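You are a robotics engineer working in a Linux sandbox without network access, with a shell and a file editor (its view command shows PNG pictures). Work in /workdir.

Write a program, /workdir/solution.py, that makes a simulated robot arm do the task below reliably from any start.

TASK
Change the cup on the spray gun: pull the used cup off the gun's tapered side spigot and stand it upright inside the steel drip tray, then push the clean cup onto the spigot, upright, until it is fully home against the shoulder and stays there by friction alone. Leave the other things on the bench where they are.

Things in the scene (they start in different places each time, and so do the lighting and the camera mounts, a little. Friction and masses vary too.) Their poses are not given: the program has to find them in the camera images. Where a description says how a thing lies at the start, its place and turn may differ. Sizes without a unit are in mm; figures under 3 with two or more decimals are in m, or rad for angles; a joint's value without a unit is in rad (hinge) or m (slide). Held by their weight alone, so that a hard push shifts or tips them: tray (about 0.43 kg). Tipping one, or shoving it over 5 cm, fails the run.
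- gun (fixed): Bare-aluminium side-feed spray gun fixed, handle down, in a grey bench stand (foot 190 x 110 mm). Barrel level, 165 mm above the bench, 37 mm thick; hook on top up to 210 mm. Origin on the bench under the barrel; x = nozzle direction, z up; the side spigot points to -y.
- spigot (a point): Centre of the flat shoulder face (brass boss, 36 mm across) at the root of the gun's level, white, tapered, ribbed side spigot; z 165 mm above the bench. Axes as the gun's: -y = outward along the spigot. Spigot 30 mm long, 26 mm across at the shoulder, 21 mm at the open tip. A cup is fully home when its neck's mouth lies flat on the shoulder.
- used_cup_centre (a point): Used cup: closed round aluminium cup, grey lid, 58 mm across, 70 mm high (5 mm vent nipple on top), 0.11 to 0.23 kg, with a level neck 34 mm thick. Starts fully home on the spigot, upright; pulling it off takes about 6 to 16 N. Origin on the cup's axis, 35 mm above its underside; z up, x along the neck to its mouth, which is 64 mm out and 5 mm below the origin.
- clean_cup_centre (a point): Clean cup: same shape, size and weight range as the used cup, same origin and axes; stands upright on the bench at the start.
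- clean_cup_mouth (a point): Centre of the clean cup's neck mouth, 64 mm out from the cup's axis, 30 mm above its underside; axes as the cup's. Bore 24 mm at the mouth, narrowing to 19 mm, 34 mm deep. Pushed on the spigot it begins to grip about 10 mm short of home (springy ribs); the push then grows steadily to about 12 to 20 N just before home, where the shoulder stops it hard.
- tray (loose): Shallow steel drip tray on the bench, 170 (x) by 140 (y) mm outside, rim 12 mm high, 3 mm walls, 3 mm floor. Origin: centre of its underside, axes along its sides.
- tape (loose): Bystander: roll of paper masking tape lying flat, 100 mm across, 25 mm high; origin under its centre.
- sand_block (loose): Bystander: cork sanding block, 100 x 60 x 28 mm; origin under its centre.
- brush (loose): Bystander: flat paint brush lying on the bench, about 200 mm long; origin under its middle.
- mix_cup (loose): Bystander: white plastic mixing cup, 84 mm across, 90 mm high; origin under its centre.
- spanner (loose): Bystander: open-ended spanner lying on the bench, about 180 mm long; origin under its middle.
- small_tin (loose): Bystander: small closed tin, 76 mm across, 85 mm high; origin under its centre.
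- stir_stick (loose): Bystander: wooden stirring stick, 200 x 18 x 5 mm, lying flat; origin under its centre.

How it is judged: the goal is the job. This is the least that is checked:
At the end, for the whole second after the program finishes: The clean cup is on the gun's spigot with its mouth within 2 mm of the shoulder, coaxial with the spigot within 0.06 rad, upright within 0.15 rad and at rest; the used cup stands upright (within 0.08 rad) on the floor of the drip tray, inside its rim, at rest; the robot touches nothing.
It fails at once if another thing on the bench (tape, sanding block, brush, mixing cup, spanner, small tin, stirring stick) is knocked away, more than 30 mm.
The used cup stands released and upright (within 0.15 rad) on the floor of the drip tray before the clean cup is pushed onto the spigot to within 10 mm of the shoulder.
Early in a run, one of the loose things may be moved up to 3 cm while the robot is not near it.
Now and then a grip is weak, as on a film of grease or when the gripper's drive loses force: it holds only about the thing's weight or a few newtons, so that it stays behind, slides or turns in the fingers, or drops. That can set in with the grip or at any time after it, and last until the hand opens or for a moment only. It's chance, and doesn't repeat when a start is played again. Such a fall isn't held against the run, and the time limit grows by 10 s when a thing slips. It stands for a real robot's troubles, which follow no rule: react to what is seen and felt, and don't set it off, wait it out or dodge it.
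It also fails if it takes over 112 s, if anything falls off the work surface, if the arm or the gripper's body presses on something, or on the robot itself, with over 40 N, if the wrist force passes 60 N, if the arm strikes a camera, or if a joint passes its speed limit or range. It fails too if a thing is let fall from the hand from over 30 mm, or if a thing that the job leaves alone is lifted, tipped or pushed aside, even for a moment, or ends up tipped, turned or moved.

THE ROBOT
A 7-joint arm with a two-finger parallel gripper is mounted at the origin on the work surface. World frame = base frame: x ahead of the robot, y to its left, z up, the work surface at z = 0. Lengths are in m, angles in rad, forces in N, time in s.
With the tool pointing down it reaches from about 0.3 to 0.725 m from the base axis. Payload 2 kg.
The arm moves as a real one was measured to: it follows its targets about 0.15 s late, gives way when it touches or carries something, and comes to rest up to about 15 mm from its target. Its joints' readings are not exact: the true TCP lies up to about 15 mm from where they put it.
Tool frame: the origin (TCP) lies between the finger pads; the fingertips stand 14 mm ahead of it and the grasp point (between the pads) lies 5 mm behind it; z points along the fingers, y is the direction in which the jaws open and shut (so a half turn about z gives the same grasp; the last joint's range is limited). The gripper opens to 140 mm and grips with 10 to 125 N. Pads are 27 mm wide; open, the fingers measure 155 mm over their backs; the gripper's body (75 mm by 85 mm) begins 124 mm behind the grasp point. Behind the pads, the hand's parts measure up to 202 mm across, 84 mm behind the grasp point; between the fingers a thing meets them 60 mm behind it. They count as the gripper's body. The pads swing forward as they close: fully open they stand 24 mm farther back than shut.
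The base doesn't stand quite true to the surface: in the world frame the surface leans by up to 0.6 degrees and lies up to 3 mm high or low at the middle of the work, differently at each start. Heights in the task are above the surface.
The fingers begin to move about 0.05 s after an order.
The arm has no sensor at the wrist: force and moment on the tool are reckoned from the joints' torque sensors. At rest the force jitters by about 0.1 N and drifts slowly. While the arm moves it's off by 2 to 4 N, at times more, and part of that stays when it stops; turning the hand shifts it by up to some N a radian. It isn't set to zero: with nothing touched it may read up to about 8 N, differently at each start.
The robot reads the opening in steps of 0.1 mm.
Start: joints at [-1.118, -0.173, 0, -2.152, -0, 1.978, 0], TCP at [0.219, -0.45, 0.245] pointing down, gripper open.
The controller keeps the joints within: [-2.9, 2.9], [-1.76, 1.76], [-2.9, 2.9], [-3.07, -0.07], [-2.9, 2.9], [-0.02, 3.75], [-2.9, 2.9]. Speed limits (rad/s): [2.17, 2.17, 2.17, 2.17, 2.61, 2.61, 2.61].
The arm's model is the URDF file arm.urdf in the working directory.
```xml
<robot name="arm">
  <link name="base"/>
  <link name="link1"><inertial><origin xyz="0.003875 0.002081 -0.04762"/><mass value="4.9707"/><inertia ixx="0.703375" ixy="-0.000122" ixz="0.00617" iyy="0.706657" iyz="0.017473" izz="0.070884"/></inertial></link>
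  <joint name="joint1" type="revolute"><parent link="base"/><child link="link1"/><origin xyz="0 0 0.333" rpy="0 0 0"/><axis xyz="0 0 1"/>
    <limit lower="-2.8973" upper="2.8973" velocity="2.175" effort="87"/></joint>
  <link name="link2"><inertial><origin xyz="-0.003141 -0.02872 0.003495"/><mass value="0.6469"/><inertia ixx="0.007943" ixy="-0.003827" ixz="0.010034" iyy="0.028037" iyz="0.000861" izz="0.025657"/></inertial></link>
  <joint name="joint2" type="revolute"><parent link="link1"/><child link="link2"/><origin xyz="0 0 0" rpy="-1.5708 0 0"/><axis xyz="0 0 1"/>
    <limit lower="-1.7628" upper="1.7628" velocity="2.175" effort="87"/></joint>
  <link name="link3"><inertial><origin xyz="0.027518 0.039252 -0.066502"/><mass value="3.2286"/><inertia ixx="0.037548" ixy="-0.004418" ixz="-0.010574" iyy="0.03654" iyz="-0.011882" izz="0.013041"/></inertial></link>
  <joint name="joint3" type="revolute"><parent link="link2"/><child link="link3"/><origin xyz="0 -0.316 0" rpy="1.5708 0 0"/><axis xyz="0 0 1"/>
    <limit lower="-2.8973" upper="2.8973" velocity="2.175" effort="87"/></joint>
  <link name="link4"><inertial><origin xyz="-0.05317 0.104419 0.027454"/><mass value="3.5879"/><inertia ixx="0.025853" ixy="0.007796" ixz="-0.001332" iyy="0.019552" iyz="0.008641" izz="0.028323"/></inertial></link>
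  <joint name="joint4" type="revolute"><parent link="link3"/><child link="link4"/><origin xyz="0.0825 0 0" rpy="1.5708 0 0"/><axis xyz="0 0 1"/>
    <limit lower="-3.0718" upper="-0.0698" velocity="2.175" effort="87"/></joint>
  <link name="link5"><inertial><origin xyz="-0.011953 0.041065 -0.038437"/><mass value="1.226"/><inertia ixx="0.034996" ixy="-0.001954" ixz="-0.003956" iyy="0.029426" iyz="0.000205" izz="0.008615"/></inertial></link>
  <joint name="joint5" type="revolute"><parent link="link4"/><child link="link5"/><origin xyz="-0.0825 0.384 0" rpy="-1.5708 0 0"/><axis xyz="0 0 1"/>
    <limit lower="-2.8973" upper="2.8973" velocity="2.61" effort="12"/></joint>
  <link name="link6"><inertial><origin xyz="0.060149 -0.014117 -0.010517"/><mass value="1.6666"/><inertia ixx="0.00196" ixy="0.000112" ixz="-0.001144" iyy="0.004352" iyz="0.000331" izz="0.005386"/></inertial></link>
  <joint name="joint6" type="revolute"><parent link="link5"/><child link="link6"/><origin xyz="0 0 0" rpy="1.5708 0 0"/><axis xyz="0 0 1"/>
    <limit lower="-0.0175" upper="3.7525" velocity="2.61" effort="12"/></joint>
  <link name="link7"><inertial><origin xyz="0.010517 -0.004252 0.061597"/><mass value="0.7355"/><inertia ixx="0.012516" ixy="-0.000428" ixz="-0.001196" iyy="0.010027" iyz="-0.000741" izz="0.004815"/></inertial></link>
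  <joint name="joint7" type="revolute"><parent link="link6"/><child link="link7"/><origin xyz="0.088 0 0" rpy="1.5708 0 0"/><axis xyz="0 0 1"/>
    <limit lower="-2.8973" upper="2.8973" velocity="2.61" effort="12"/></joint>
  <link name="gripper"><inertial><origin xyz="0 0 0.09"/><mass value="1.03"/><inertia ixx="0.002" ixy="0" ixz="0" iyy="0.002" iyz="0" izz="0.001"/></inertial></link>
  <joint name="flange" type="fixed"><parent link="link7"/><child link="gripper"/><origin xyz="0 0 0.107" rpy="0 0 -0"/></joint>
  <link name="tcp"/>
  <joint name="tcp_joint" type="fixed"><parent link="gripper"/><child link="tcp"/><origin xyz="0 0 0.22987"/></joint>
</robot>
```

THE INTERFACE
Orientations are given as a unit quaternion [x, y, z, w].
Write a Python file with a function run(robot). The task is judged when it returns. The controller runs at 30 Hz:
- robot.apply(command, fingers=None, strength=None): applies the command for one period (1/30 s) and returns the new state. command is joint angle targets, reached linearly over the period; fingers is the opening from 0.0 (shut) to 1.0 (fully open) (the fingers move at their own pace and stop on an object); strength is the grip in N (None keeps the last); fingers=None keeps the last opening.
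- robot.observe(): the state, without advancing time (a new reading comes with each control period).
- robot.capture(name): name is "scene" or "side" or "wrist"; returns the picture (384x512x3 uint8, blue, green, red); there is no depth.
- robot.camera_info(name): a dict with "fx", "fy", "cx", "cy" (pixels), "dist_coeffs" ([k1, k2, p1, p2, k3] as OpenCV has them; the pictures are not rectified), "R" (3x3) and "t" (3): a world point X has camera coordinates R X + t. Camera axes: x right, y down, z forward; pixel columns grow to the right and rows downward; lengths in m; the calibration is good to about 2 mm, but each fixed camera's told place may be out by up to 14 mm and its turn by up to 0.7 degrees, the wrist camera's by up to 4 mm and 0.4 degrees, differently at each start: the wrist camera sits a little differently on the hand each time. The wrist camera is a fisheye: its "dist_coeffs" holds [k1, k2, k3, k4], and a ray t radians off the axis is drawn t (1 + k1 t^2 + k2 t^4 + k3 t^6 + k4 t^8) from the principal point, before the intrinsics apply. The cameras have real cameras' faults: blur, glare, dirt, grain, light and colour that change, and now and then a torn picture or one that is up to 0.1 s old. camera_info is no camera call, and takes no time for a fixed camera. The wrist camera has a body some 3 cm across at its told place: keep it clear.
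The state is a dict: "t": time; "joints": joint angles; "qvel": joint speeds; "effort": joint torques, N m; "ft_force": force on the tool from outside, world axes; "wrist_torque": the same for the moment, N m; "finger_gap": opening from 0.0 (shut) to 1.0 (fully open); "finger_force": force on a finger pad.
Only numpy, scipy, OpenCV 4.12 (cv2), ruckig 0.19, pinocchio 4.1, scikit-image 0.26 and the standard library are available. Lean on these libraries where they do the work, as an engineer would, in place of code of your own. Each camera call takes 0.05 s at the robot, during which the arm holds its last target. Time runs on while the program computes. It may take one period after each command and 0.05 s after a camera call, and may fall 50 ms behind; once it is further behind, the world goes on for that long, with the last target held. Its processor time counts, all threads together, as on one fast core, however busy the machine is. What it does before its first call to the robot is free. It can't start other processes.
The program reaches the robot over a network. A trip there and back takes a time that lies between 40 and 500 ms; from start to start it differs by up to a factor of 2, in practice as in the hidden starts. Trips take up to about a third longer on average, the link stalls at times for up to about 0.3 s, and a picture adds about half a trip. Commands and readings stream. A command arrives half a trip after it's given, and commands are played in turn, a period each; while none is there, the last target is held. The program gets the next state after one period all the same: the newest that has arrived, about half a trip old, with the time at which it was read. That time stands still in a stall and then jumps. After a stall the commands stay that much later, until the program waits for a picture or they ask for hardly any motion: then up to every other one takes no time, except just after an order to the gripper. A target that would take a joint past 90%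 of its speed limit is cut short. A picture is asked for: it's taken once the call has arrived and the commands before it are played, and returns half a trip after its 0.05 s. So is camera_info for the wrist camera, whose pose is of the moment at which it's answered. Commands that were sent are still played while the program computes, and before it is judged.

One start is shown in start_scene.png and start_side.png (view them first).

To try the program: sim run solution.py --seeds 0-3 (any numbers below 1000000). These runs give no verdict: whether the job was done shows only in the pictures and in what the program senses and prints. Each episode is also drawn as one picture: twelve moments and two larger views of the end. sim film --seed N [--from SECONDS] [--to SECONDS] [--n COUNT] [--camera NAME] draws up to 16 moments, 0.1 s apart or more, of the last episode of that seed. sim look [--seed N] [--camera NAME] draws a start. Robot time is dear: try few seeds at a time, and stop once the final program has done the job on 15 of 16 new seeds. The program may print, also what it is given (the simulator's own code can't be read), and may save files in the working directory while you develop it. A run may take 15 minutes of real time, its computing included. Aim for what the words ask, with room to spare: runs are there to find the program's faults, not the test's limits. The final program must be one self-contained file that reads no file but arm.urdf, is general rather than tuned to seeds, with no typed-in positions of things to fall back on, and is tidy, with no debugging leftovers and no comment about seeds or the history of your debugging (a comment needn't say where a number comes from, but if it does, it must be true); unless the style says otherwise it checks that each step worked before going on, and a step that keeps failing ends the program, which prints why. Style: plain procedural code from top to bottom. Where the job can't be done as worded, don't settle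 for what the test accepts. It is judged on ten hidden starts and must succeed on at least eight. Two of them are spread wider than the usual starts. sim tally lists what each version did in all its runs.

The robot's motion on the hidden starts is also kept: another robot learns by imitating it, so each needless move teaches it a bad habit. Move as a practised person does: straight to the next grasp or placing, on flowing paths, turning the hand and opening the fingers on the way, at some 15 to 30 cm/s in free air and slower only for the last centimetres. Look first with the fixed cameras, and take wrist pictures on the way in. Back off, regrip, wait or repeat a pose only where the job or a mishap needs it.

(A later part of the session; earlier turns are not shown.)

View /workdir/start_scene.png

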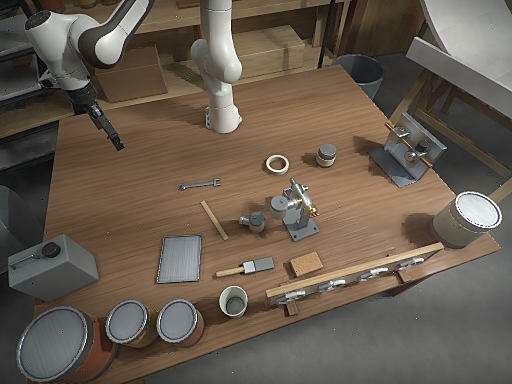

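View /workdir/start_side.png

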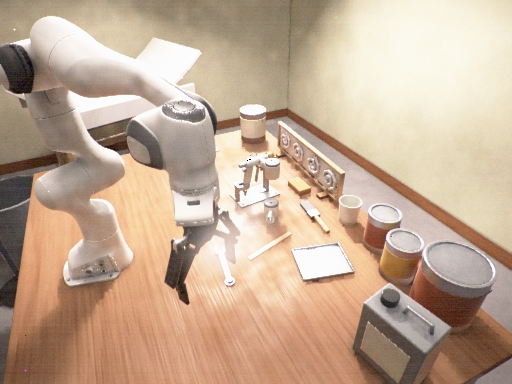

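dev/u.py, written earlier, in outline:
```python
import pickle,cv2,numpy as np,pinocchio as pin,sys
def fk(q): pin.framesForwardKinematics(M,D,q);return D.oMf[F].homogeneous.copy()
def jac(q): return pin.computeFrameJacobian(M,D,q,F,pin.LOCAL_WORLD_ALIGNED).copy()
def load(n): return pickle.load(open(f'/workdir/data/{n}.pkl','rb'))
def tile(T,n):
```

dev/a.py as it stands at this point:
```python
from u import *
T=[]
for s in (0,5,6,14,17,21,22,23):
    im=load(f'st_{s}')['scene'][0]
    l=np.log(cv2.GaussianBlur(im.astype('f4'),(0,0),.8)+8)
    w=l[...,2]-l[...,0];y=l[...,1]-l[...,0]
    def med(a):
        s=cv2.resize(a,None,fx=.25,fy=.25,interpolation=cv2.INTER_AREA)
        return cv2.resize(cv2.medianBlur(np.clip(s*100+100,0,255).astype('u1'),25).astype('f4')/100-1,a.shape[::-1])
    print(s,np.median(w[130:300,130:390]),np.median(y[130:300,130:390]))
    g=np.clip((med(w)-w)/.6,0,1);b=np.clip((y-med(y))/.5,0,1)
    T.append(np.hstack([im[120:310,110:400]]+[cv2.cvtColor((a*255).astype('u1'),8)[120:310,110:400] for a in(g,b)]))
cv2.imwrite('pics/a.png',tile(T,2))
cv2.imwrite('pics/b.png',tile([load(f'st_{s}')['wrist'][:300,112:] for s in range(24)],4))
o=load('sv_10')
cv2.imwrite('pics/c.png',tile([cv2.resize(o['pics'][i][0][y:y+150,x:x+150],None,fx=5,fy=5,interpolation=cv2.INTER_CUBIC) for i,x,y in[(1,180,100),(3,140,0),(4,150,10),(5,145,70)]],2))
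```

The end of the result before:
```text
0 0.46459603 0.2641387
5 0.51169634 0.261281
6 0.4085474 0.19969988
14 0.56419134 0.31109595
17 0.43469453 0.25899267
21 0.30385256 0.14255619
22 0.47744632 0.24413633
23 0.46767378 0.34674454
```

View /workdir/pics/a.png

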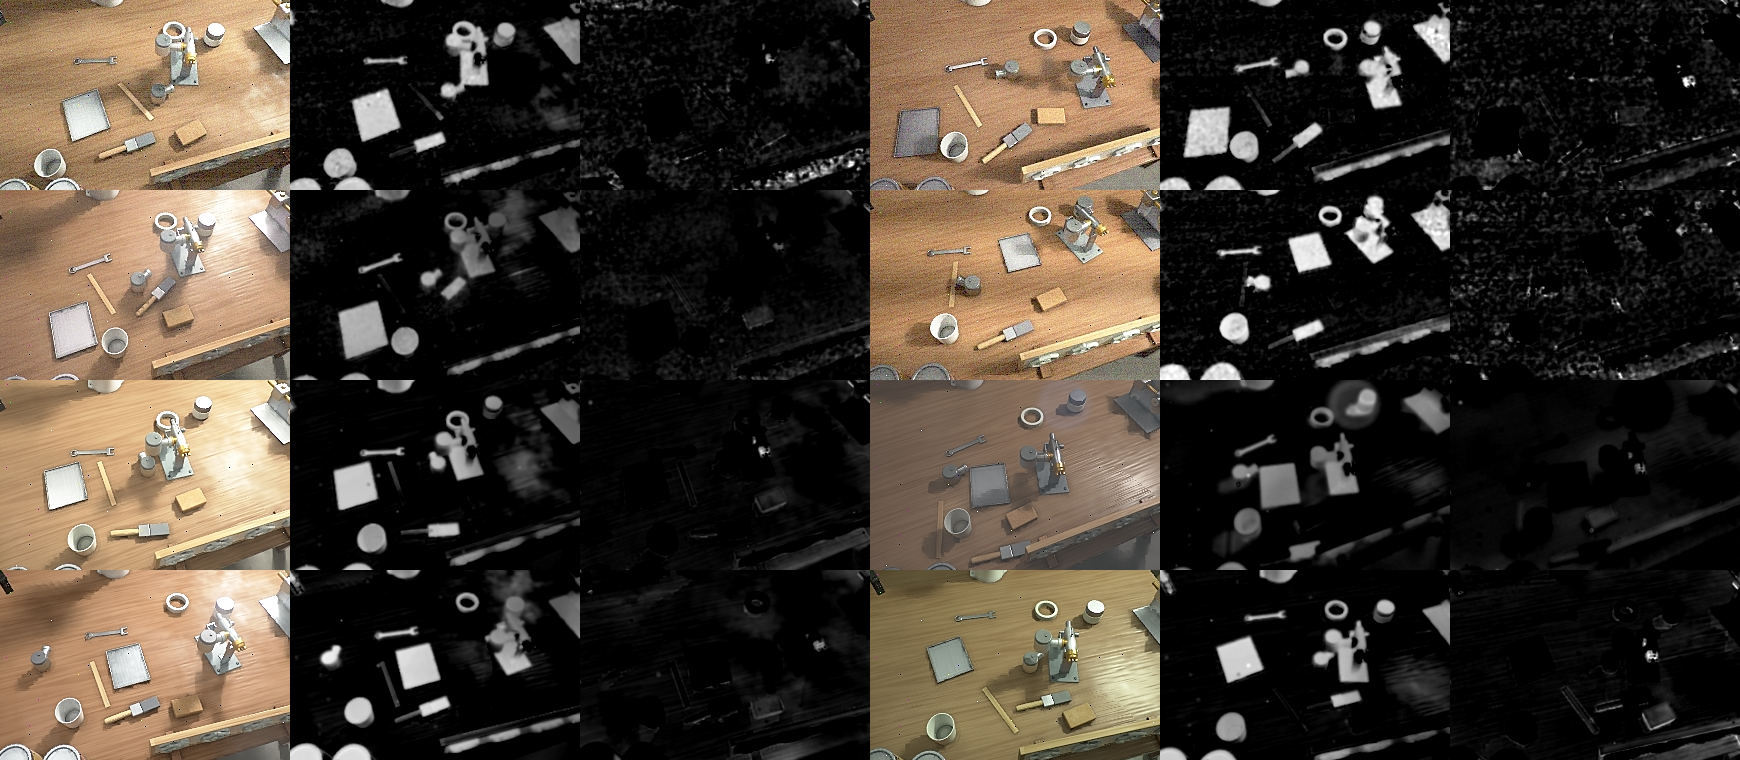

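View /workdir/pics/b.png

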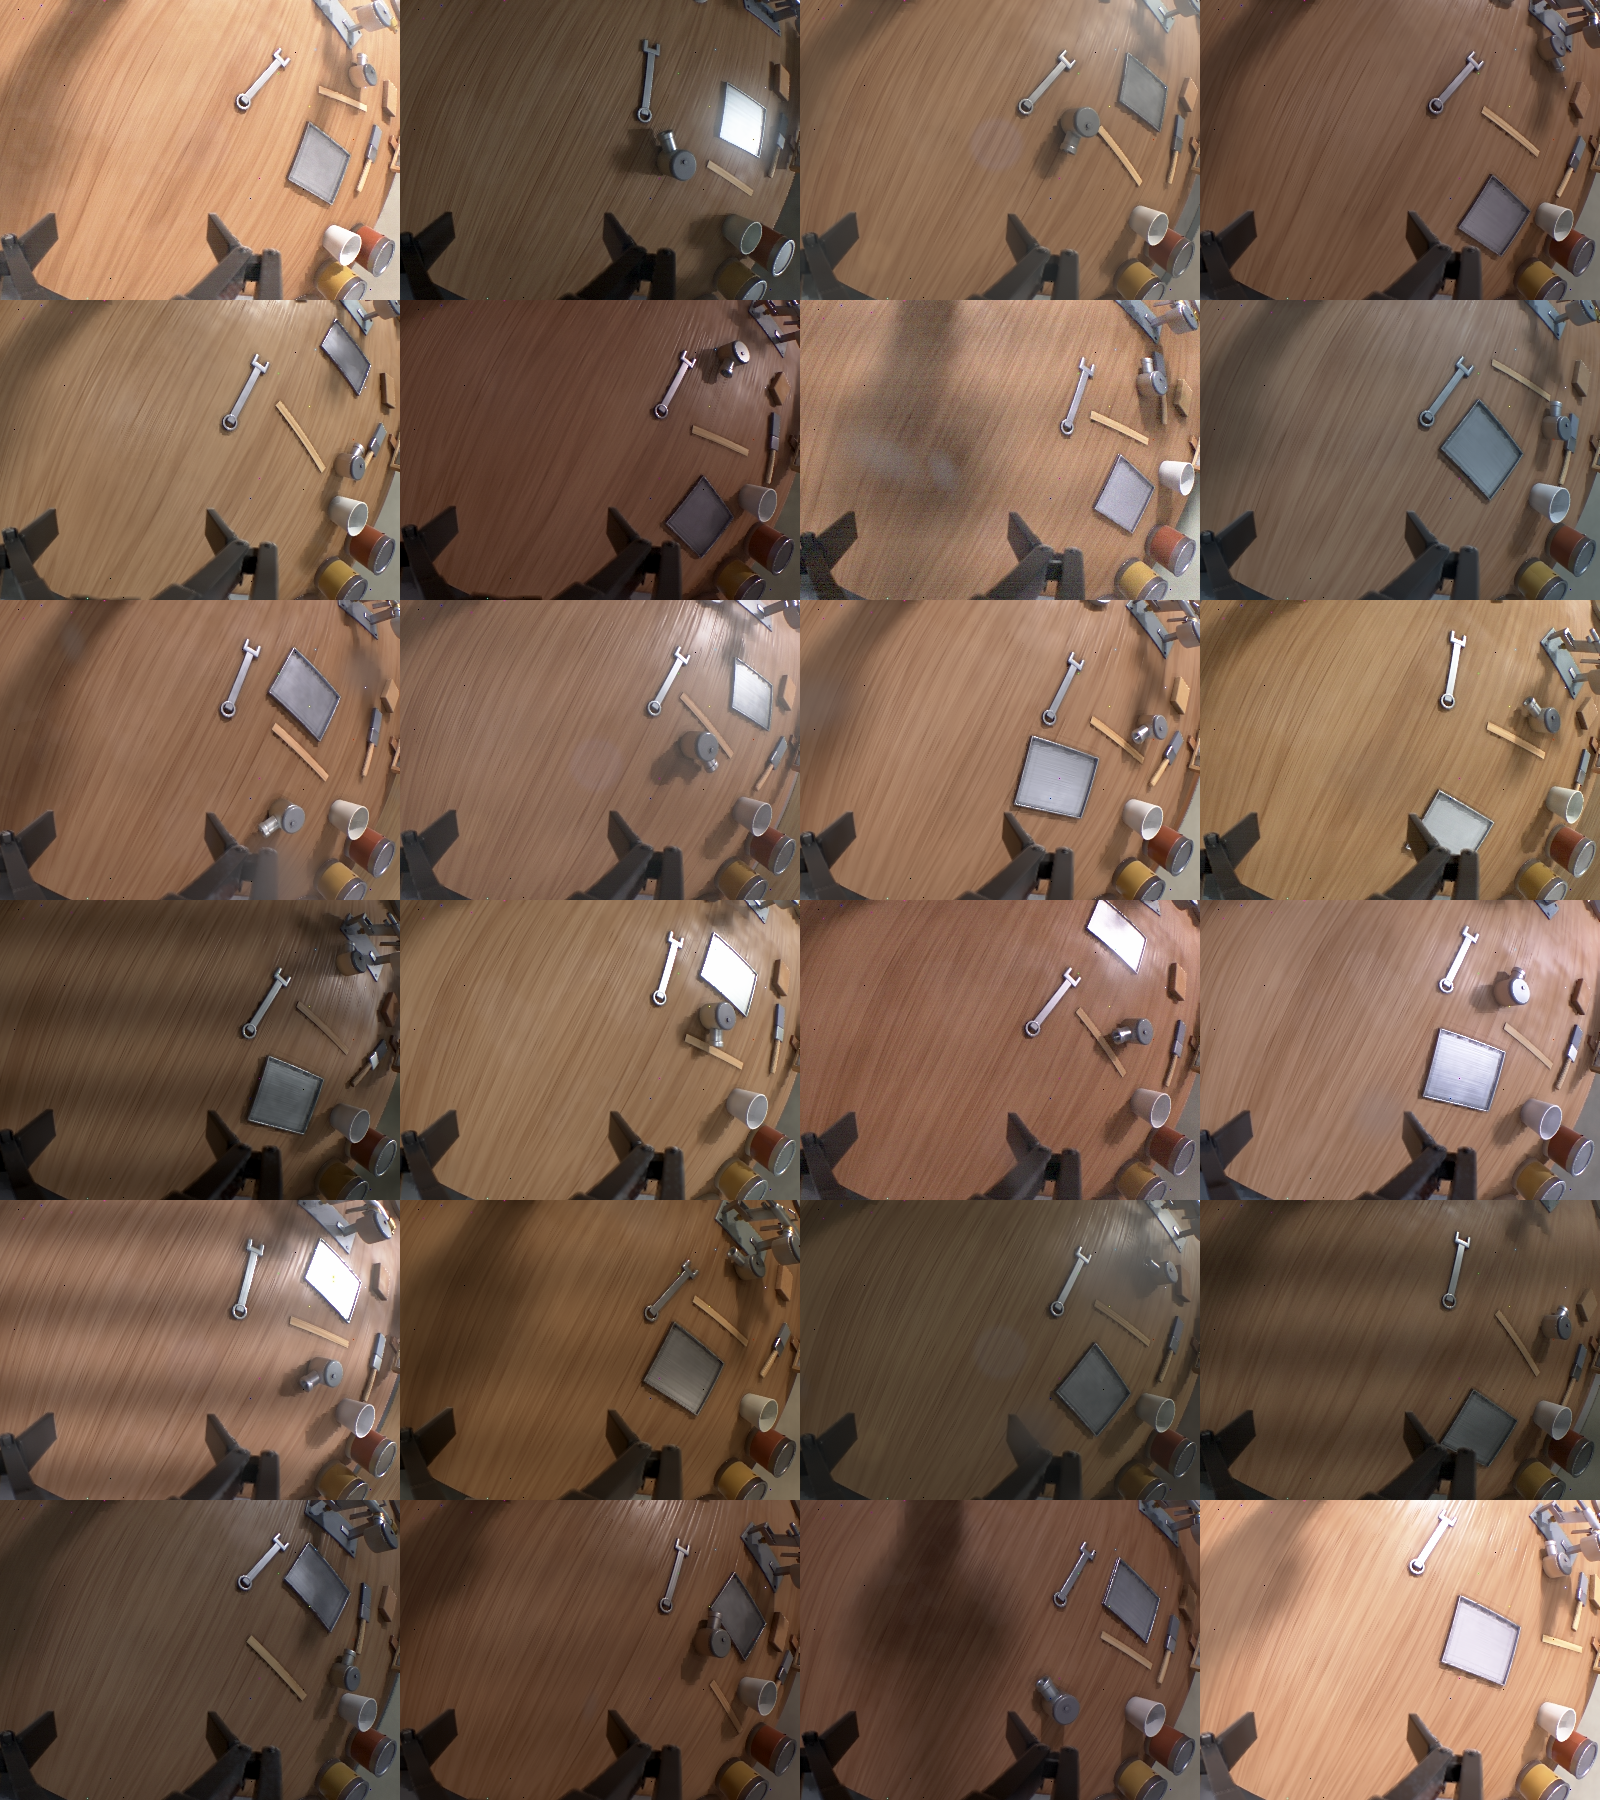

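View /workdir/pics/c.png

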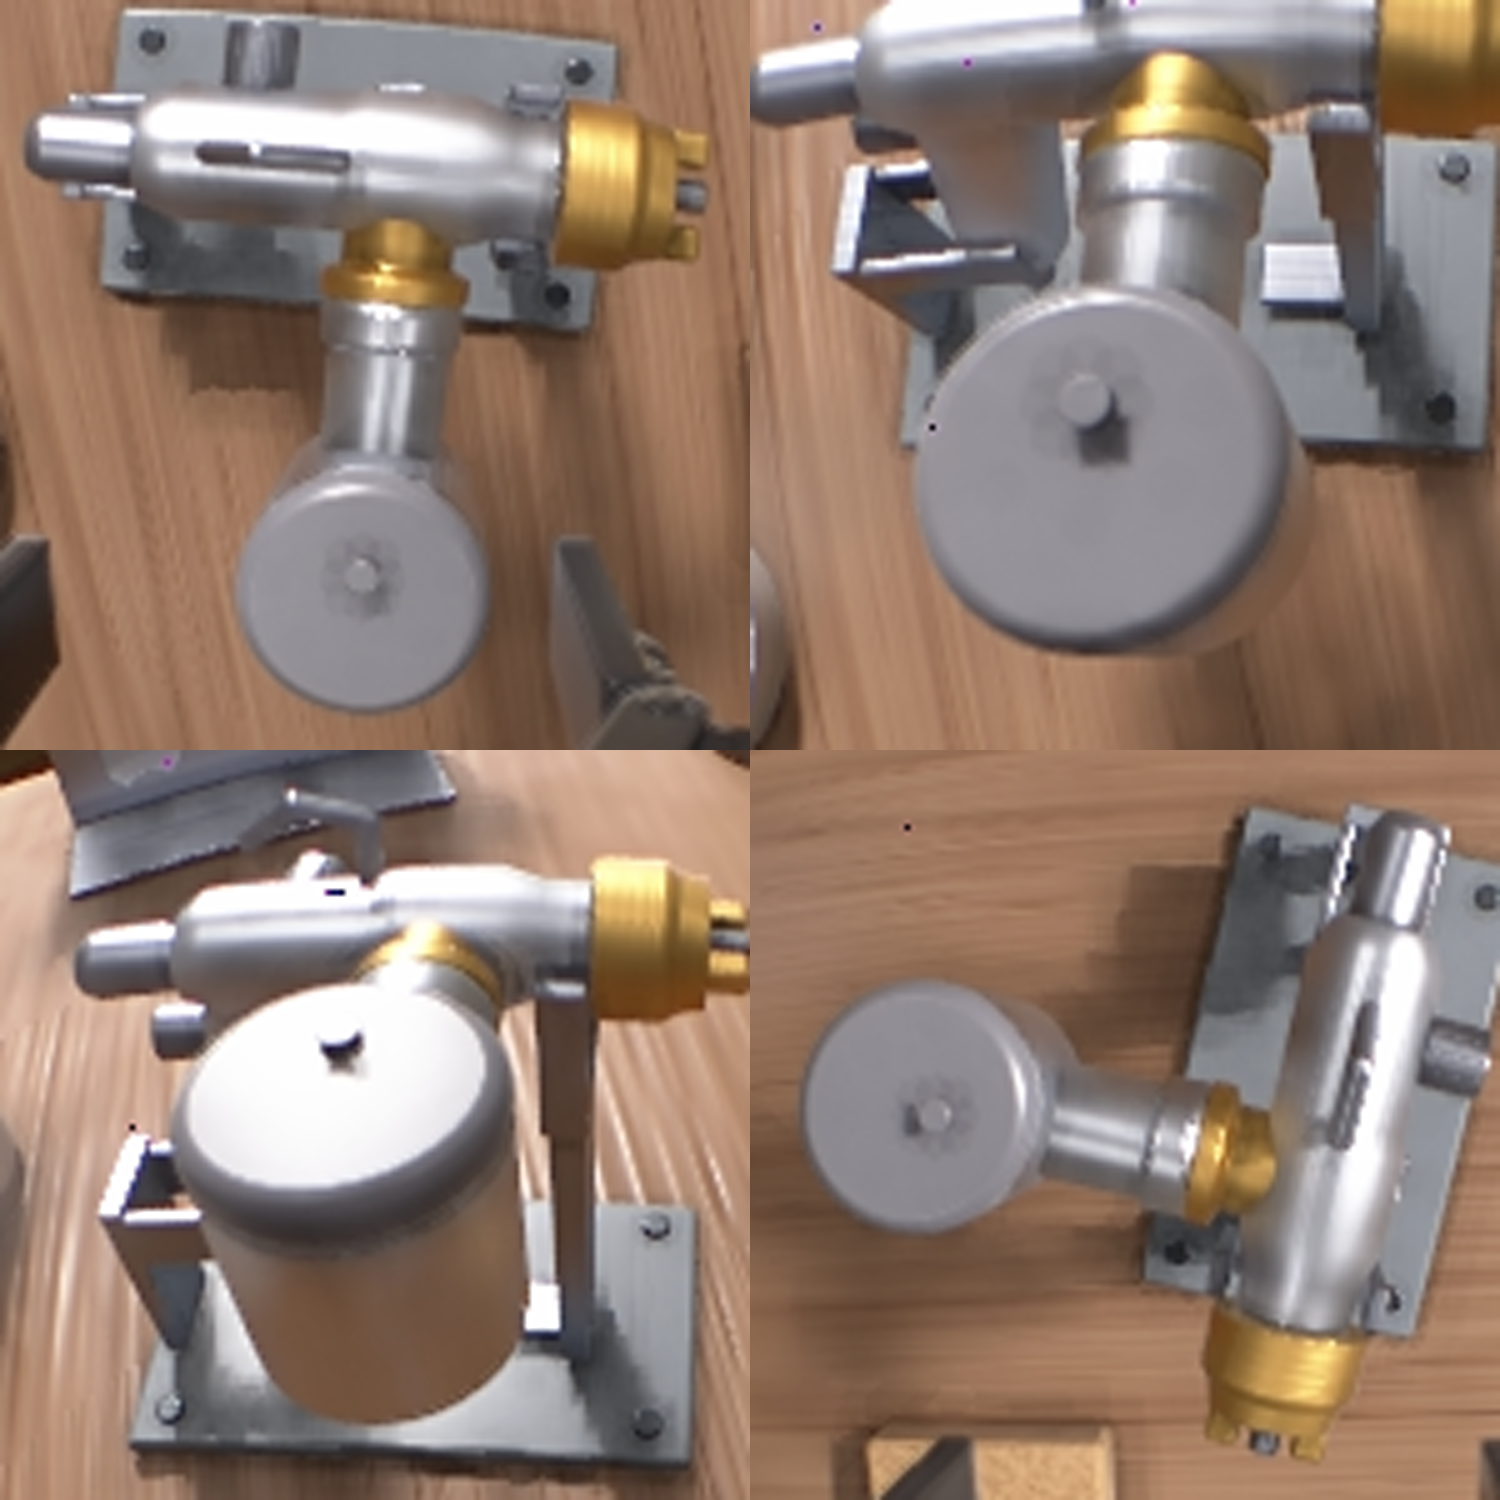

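```bash
cd /workdir; cat > dev/p1.py <<'E'
"""Change the cup on a spray gun: used cup into the drip tray, clean cup onto the spigot.

The scene camera finds the things roughly; outline fits in wrist pictures place them exactly.
The used cup, gripped while it is still home, shows where the clean cup has to go, so the errors
of the joint readings and of the camera mount cancel.

Poses are 4x4 matrices. Frames, all with z up:
  cup   origin where the cup's axis meets the neck's axis, x along the neck
  seat  fixed to the gun: the frame of a cup that is fully home
  hand  the frame of an ideally gripped cup; the jaws move along y, the camera is on the +x side
  tray  centre of its underside
"""
from collections import deque
from types import SimpleNamespace

import cv2
import numpy as np
import pinocchio as pin
from scipy import ndimage
from scipy.spatial import cKDTree

cv2.setNumThreads(1)

MM = 0.001
DT = 1 / 30
SPIGOT_HEIGHT = 0.165
NECK_HEIGHT = 0.030
NECK_REACH = 0.064
TRAY_FLOOR = 0.003


# ---------------------------------------------------------------- poses

def pose(x=0.0, y=0.0, z=0.0, yaw=0.0, pitch=0.0, roll=0.0):
    T = np.eye(4)
    T[:3, :3] = pin.rpy.rpyToMatrix(float(roll), float(pitch), float(yaw))
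    T[:3, 3] = x, y, z
    return T


def coords(T):
    """The x, y, z, yaw, pitch and roll of a pose."""
    return np.r_[T[:3, 3], pin.rpy.matrixToRpy(T[:3, :3].copy())[::-1]]


def relative(frame, T):
    return np.linalg.solve(frame, T)


def transform(T, points):
    return points @ T[:3, :3].T + T[:3, 3]


def wrap(angle):
    return (angle + np.pi) % (2 * np.pi) - np.pi


# ---------------------------------------------------------------- shapes of the things (sizes in mm)

def lathe(axis, profile, centre=(0, 0, 0)):
    """Points of a convex solid turned about an axis; the profile holds (place along it, radius)."""
    angles = np.linspace(0, 2 * np.pi, 48, endpoint=False)
    rings = [np.c_[np.full(48, along), r * np.cos(angles), r * np.sin(angles)] for along, r in profile]
    return (np.roll(np.vstack(rings), axis, axis=1) + centre) * MM


def box(xs, ys, zs):
    return np.array([(x, y, z) for x in xs for y in ys for z in zs]) * MM


# A shape is a list of (convex part, weight of its outline), the parts nearest a camera above first.
CUP_SHAPE = [
    (lathe(2, [(32, 29), (36, 29), (38, 28.3), (39.5, 26.5), (40, 24)]), 1.0),  # lid
    (lathe(0, [(53, 17), (64, 17)]), 1.0),                                       # collar
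    (lathe(0, [(27, 15.3), (54, 15.3)]), 0.7),                                   # neck
    (lathe(2, [(-30, 28.5), (32, 28.5)]), 0.0),                                  # mirror-like body
]
GUN_SHAPE = [
    (lathe(0, [(64, 18), (70, 18)]), 1.0),                                       # shoulder
    (lathe(1, [(-39, 20), (-58, 20)], (100, 0, 0)), 1.0),                        # air cap
    (lathe(1, [(-57, 17), (-76, 16)], (100, 0, 0)), 0.0),                        # nozzle
    (lathe(1, [(-38, 17), (-15, 18.5), (8, 18.5), (60, 17), (66, 12)], (100, 0, 0)), 0.3),
    (lathe(1, [(64, 10), (91, 10), (95, 7)], (100, 0, 0)), 0.5),                 # needle knob
    (lathe(0, [(68, 13), (90, 13)]), 0.0),                                       # boss
    (box((45, 155), (-73, 117), (-165, -157)), 0.7),                             # foot of the stand
]
TRAY_SHAPE = [(box((-85, 85), (-70, 70), (0, 12)), 1.0)]

# A pattern is a list of (feature, weight, z, rows of x, y, direction of the edge's normal).
EDGE, GREY, BRASS = 0, 2, 3


def ring(radius, count, x=0, y=0):
    angles = np.linspace(0, 2 * np.pi, count, endpoint=False)
    return np.c_[x + radius * np.cos(angles), y + radius * np.sin(angles), angles]


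def rectangle(half_x, half_y, count, x=0, y=0):
    along = np.linspace(-0.85, 0.85, count)
    return np.array([(x + side * half_x, y + a * half_y, 0) for side in (-1, 1) for a in along]
                    + [(x + a * half_x, y + side * half_y, np.pi / 2) for side in (-1, 1) for a in along])


def patch(xs, ys, normal=0.0):
    return np.array([(x, y, normal) for x in xs for y in ys], float)


CUP_PATTERN = [
    (EDGE, 1.0, 38, ring(29, 20)),
    (GREY, 0.7, 38, np.vstack([ring(21, 10), ring(8, 3)])),
    (GREY, -0.7, 38, ring(38, 14)),
    (GREY, 0.4, 5, patch((42, 50, 58), (-7, 7))),
    (GREY, -0.25, 5, np.vstack([patch((50, 60), (-26, 26)), patch((78,), (-8, 8))])),
    (EDGE, 0.4, 5, np.vstack([patch((42, 50, 58), (-16, 16), np.pi / 2), patch((64,), (-8, 8))])),
]
GUN_PATTERN = [
    (EDGE, 1.0, 38, ring(29, 20)),
    (GREY, 0.5, 38, ring(18, 8)),
    (GREY, 0.5, 5, np.vstack([patch((42, 55), (0,)), patch((100,), (-25, 0, 25, 50, 80))])),
    (BRASS, 0.8, 5, np.vstack([ring(8, 4, 100, -52), patch((72,), (-5, 5))])),
    (GREY, -0.5, 5, np.vstack([ring(8, 4, 100, -52), patch((72,), (-5, 5))])),
    (EDGE, 0.5, 5, patch((82, 118), (-50, -25, 25, 45))),
    (EDGE, 1.2, -159, rectangle(55, 95, 7, 100, 22)),
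    (GREY, 0.5, -159, rectangle(42, 82, 3, 100, 22)),
]
TRAY_PATTERN = [
    (EDGE, 1.0, 9, rectangle(84, 69, 8)),
    (GREY, 1.0, 9, np.vstack([rectangle(74, 59, 4), ring(30, 4)])),
    (GREY, -1.0, 9, rectangle(97, 82, 4)),
]


# ---------------------------------------------------------------- vision

def make_view(picture, info, camera):
    """A picture with its camera's pose, as log-colour channels and grey and brass likeness."""
    median = cv2.medianBlur(picture, 3)
    hot = cv2.absdiff(picture, median).max(axis=2, keepdims=True) > 70
    smooth = cv2.GaussianBlur(np.where(hot, median, picture).astype(np.float32), (0, 0), 0.7)
    blue, green, red = cv2.split(cv2.log(smooth + 8))
    warm, yellow = red - blue, green - blue
    wood_warm, wood_yellow = surroundings(warm), surroundings(yellow)
    contrast = float(np.clip(np.median(wood_warm[100:280:8, 130:380:8]), 0.25, 0.8))
    grey = np.clip((wood_warm - warm) / (0.8 * contrast), 0, 1)
    brass = np.clip((yellow - wood_yellow) / (0.6 * contrast), 0, 1)
    light = cv2.cvtColor(smooth, cv2.COLOR_BGR2GRAY)
    light = cv2.log(light + float(np.median(light[::8, ::8])))
    return SimpleNamespace(info=info, camera=camera,
                           channels=cv2.merge([1.5 * light, 0.6 * warm / contrast, grey, brass]))


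def surroundings(channel):
    """The wide median of a log-colour ratio, which on the bench is that of the wood."""
    small = cv2.resize(channel, None, fx=1 / 8, fy=1 / 8, interpolation=cv2.INTER_AREA)
    median = cv2.medianBlur(np.clip(100 * small + 100, 0, 255).astype(np.uint8), 25)
    return cv2.resize(median.astype(np.float32) / 100 - 1, channel.shape[::-1])


def camera_pose(info):
    return pin.SE3(np.array(info["R"]), np.array(info["t"])).inverse().homogeneous


def project(view, points):
    """Pixels of world points."""
    info = view.info
    matrix = np.array([[info["fx"], 0, info["cx"]], [0, info["fy"], info["cy"]], [0, 0, 1]])
    lens = np.array(info["dist_coeffs"], float)
    local = transform(np.linalg.inv(view.camera), points.reshape(-1, 1, 3))
    flat = local[..., :2] / np.maximum(local[..., 2:], 0.01)
    if len(lens) == 4:
        pixels = cv2.fisheye.distortPoints(flat, matrix, lens)
    else:
        rays = cv2.convertPointsToHomogeneous(np.clip(flat, -1.1, 1.1))
        pixels = cv2.projectPoints(rays, np.zeros(3), np.zeros(3), matrix, lens)[0]
    return pixels.reshape(points.shape[:-1] + (2,))


def sample(view, pixels):
    return cv2.remap(view.channels, pixels.astype(np.float32), None, cv2.INTER_CUBIC,
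                     borderMode=cv2.BORDER_REPLICATE)


def level_features(view, xs, ys, z):
    """The picture laid on a level plane: edge direction (as cos 2a and sin 2a), grey and brass."""
    grid = np.stack(np.meshgrid(xs, ys, [z], indexing="ij"), axis=-1)[:, :, 0]
    flat = sample(view, project(view, grid))
    gx, gy = (cv2.Sobel(flat[..., :2], -1, *order, scale=1 / 8) for order in ((0, 1), (1, 0)))
    xx, yy, xy = (g[..., 0] + g[..., 1] for g in (gx * gx, gy * gy, gx * gy))
    energy = xx + yy + 0.06 ** 2
    return [(xx - yy) / energy, 2 * xy / energy, flat[..., 2].copy(), flat[..., 3].copy()]


def search(view, pattern, z, low, high, step, yaws, allowed=None):
    """The upright pose at height z, between two corners, that suits a pattern best, and its score."""
    pad = int(max(np.hypot(*rows[:, :2].T).max() for *_, rows in pattern) * MM / step) + 2
    nx, ny = np.ceil(np.subtract(high, low) / step).astype(int) + 1
    xs = low[0] + step * np.arange(-pad, nx + pad)
    ys = low[1] + step * np.arange(-pad, ny + pad)
    levels = {level: level_features(view, xs, ys, z + level * MM) for level in {mark[2] for mark in pattern}}
    x, y = np.meshgrid(xs[pad:-pad], ys[pad:-pad], indexing="ij")
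    start = np.zeros((nx, ny), np.float32)
    if allowed:
        start[~allowed(x, y)] = -100
    best, best_score = None, -np.inf
    for yaw in yaws:
        score = start.copy()
        turn = pose(yaw=yaw)[:2, :2]
        for feature, weight, level, rows in pattern:
            maps, share = levels[level], weight / len(rows)
            cells = np.rint(rows[:, :2] @ turn.T * MM / step).astype(int) + pad
            for (i, j), angle in zip(cells.tolist(), 2 * (rows[:, 2] + yaw)):
                mix = {0: np.cos(angle), 1: np.sin(angle)} if feature == EDGE else {feature: 1}
                for channel, factor in mix.items():
                    cv2.scaleAdd(maps[channel][i:i + nx, j:j + ny], share * factor, score, score)
        cell = np.unravel_index(score.argmax(), score.shape)
        if score[cell] > best_score:
            best, best_score = pose(x[cell], y[cell], z, yaw), score[cell]
    return best, best_score / sum(max(mark[1], 0) for mark in pattern)


def search_bench(view, pattern, z, turn=2 * np.pi, not_near=()):
    """Search all of the bench within reach, leaving out what lies in line with the given points."""
    eye = view.camera[:3, 3]

    def allowed(x, y):
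        free = (np.hypot(x, y) > 0.25) & (np.hypot(x, y) < 0.80)
        for point in not_near:
            spot = eye + (point - eye) * (z + 0.038 - eye[2]) / (point[2] - eye[2])
            free &= np.hypot(x - spot[0], y - spot[1]) > 0.035
        return free

    return search(view, pattern, z, (0.15, -0.62), (0.78, 0.55), 0.005, np.arange(0, turn, np.pi / 24), allowed)


def search_near(view, pattern, guess, radius, turn):
    x, y, z, yaw = coords(guess)[:4]
    return search(view, pattern, z, (x - radius, y - radius), (x + radius, y + radius), 0.003,
                  yaw + np.arange(-turn, turn + 0.01, 0.1))


def outline(view, shape, T, cover):
    """Points on the visible outlines of a shape's parts, directions along them, and weights."""
    to_camera = relative(view.camera, T)

    def flatten(points):
        local = transform(to_camera, points)
        return (local[:, :2] / local[:, 2:]).astype(np.float32)

    parts = [(transform(np.linalg.inv(T), points), 0.0) for points in cover] + shape
    loops = [points[cv2.convexHull(flatten(points), returnPoints=False)[:, 0]] for points, _ in parts]
    hulls = [flatten(loop) for loop in loops]
    found = []
    for index, (loop, (_, weight)) in enumerate(zip(loops, parts)):
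        if weight == 0:
            continue
        loop = np.vstack([loop, loop[:1]])
        length = np.r_[0, np.cumsum(np.linalg.norm(np.diff(flatten(loop), axis=0), axis=1))]
        places = np.arange(0, length[-1], max(0.011, length[-1] / 100))
        points, ahead = (np.column_stack([np.interp(places + shift, length, axis) for axis in loop.T])
                         for shift in (0, 0.001))
        others = hulls[:index] + (hulls[index + 1:] if weight < 1 and shape is CUP_SHAPE else [])
        for point, onward, flat in zip(points, ahead, flatten(points).tolist()):
            if all(cv2.pointPolygonTest(hull, flat, True) < -0.006 for hull in others):
                found.append(np.r_[point, onward - point, weight])
    found = np.reshape(found, (-1, 7))
    return found[:, :3], found[:, 3:6], found[:, 6]


def fit(view, shape, start, spread, prior=None, cover=(), windows=(4, 3, 2, 1.5, 1.2, 1.2)):
    """Move a shape until its outline lies on the picture's edges.

    spread: how far it may be from the prior pose along and about its own x, y and z.
    cover: convex sets of world points that hide it. Returns the pose and the share of it matched.
    """
    T, prior = start, start if prior is None else prior
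    offsets = np.arange(-9, 9.01, 0.25)
    for window in windows:
        points, along, weights = outline(view, shape, T, cover)
        if len(points) < 20:
            return T, 0.0
        pixels = project(view, transform(T, points))
        normals = (project(view, transform(T, points + along)) - pixels) @ [[0, 1], [-1, 0]]
        normals /= np.linalg.norm(normals, axis=1, keepdims=True) + 1e-12
        lines = pixels[:, None] + offsets[:, None] * normals[:, None]
        aside = normals[:, None] @ [[0, 1], [-1, 0]]
        profiles = sum(sample(view, lines + k * aside)[..., :2] for k in (-1, 0, 1)) / 3
        slope = 4 * np.linalg.norm(ndimage.gaussian_filter1d(profiles, 2, axis=1, order=1), axis=2)
        peaks = slope * (slope == ndimage.maximum_filter1d(slope, 3, axis=1))
        pick = (np.sqrt(peaks) * np.exp(-0.5 * (offsets / window) ** 2)).argmax(axis=1)
        strength, misses = slope[np.arange(len(pick)), pick], offsets[pick]
        inside = ((pixels > 3) & (pixels < np.array(view.channels.shape[1::-1]) - 4)).all(axis=1)
        trust = inside * weights * strength ** 2 / (strength ** 2 + 0.05 ** 2)
        nudged = [project(view, transform(T @ pin.exp6(1e-4 * e).homogeneous, points)) for e in np.eye(6)]
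        jacobian = np.column_stack([((n - pixels) * normals).sum(axis=1) / 1e-4 for n in nudged])
        pull = np.diag(np.array(spread, float) ** -2)
        strayed = pin.log6(relative(prior, T)).vector
        change = np.zeros(6)
        for _ in range(5):
            left = misses - jacobian @ change
            weighted = jacobian.T * (trust / (1 + (left / (0.4 * window)) ** 2))
            change = np.linalg.solve(weighted @ jacobian + pull, weighted @ misses - pull @ strayed)
        T = T @ pin.exp6(change).homogeneous
    return T, np.average(inside & (abs(left) < 0.9) & (strength > 0.03), weights=weights)

E
cat > dev/t1.py <<'E'
from u import *
import p1 as S,time,glob
def draw(im,v,shape,T,k,col,cover=()):
    p=S.outline(v,shape,T,cover)[0]
    if len(p):
      for u in S.project(v,S.transform(T,p)): cv2.circle(im,tuple(int(x) for x in np.rint(((u+.5)*k-.5)*16)),16,col,-1,cv2.LINE_AA,4)
if __name__=='__main__':
  T=[]
  for s in range(24):
    im,c=load(f'st_{s}')['scene'];t=time.time()
    v=S.make_view(im,c,S.camera_pose(c))
    g,gs=S.search_bench(v,S.GUN_PATTERN,.165);tr,ts=S.search_bench(v,S.TRAY_PATTERN,0,np.pi)
    nn=[g[:3,3]+[0,0,.038]]
    cu,cs=S.search_bench(v,S.CUP_PATTERN,.03,not_near=nn);t=time.time()-t
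    c2,cs2=S.search_bench(v,S.CUP_PATTERN,.03,not_near=nn+[cu[:3,3]+[0,0,.038]]);g2=S.search_bench(v,S.GUN_PATTERN,.165,not_near=nn)[1]
    print(s,'%.2fs gun %.2f/%.2f tray %.2f cup %.2f/%.2f'%(t,gs,g2,ts,cs,cs2),S.coords(g)[[0,1,3]],S.coords(S.relative(g,cu))[[0,1,3]],S.coords(S.relative(g,tr))[[0,1]])
    b=cv2.resize(im,None,fx=2,fy=2,interpolation=cv2.INTER_CUBIC)
    draw(b,v,S.CUP_SHAPE+S.GUN_SHAPE,g,2,(0,0,255));draw(b,v,S.CUP_SHAPE,cu,2,(0,255,0));draw(b,v,S.CUP_SHAPE,c2,2,(255,255,0));draw(b,v,S.TRAY_SHAPE,tr,2,(255,0,0))
    T.append(b[260:600,240:760])
  cv2.imwrite('pics/a.png',tile(T,4))
E
python3 dev/t1.py
```

View /workdir/pics/a.png

```text
0 0.20s gun 0.66/0.61 tray 0.91 cup 0.69/0.61 [0.465  0.105  1.1781] [-0.003  -0.1365  0.5236] [-0.2693 -0.2252]
1 0.15s gun 0.65/0.44 tray 0.94 cup 0.74/0.59 [0.66   0.26   1.9635] [-0.4381  0.3925  0.3927] [-0.3127  0.1728]
2 0.15s gun 0.62/0.43 tray 0.94 cup 0.77/0.63 [0.535 0.24  1.309] [-0.4596 -0.0041 -2.7489] [-0.236  -0.1046]
3 0.15s gun 0.57/0.47 tray 0.83 cup 0.81/0.64 [0.585  0.145  1.5708] [-0.055   0.04   -1.9635] [-0.515 -0.01 ]
4 0.15s gun 0.64/0.45 tray 0.91 cup 0.77/0.61 [0.535 0.22  1.309] [-0.3737 -0.2088  0.    ] [-0.123  -0.0433]
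5 0.15s gun 0.64/0.40 tray 0.90 cup 0.81/0.63 [0.64   0.195  1.4399] [-0.203   0.1246  3.1416] [-0.5684 -0.0496]
6 0.15s gun 0.56/0.43 tray 0.90 cup 0.69/0.58 [0.52   0.115  1.5708] [-0.13   -0.05    0.5236] [-0.4  -0.13]
7 0.15s gun 0.64/0.42 tray 0.93 cup 0.72/0.63 [0.5   0.16  1.309] [-0.2153 -0.1819  0.5236] [-0.4051 -0.0723]
8 0.14s gun 0.58/0.40 tray 0.95 cup 0.70/0.63 [0.64   0.21   1.8326] [-0.5405  0.2432  2.4871] [-0.2786  0.2351]
9 0.14s gun 0.58/0.42 tray 0.93 cup 0.78/0.53 [0.58   0.235  1.8326] [-0.422   0.2218 -2.2253] [-0.2383  0.038 ]
10 0.14s gun 0.65/0.40 tray 0.93 cup 0.79/0.60 [0.56  0.135 1.309] [-0.2018 -0.1162  2.8798] [-0.4728 -0.0128]
11 0.14s gun 0.66/0.41 tray 0.94 cup 0.75/0.59 [0.615 0.015 1.309] [-0.142   0.0085  1.7017] [-0.4912 -0.0022]
12 0.14s gun 0.52/0.37 tray 0.92 cup 0.62/0.58 [0.625 0.08  1.309] [-0.0603  0.0511  0.5236] [-0.4325 -0.0279]
13 0.14s gun 0.60/0.43 tray 0.94 cup 0.80/0.66 [0.525  0.235  1.4399] [-0.3912 -0.0162 -2.4871] [-0.2548 -0.0184]
14 0.14s gun 0.61/0.40 tray 0.89 cup 0.72/0.56 [0.515  0.25   1.8326] [-0.3884  0.0575  2.2253] [-0.1461  0.1116]
15 0.14s gun 0.67/0.39 tray 0.95 cup 0.77/0.63 [0.465 0.215 1.309] [-0.3175 -0.0902  0.1309] [-0.5071 -0.1359]
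16 0.14s gun 0.70/0.42 tray 0.93 cup 0.69/0.50 [0.49   0.065  1.4399] [-0.2857 -0.1284  2.7489] [-0.0678 -0.0594]
17 0.14s gun 0.63/0.41 tray 0.95 cup 0.73/0.55 [0.545  0.045  1.4399] [-0.0192 -0.0076  1.8326] [-0.3417 -0.0097]
18 0.14s gun 0.69/0.39 tray 0.91 cup 0.76/0.63 [0.62  0.215 1.309] [-0.1536 -0.0256  2.2253] [-0.5239 -0.0731]
19 0.14s gun 0.64/0.38 tray 0.94 cup 0.73/0.55 [0.44   0.245  1.1781] [-0.2471 -0.2918  0.1309] [-0.5546 -0.3596]
20 0.14s gun 0.59/0.43 tray 0.93 cup 0.75/0.61 [0.515  0.055  1.4399] [-0.2656 -0.1661  0.2618] [-0.1308 -0.0021]
21 0.14s gun 0.74/0.42 tray 0.89 cup 0.72/0.48 [0.615 0.045 1.309] [-0.2906  0.0412  0.3927] [-0.1491 -0.0037]
22 0.14s gun 0.57/0.39 tray 0.96 cup 0.67/0.62 [0.615  0.2    1.7017] [-0.5535  0.2393  0.9163] [-0.2529  0.1089]
23 0.14s gun 0.73/0.43 tray 0.93 cup 0.70/0.63 [0.555 0.09  1.309] [-0.0325 -0.0139  0.7854] [-0.3472  0.0208]
```

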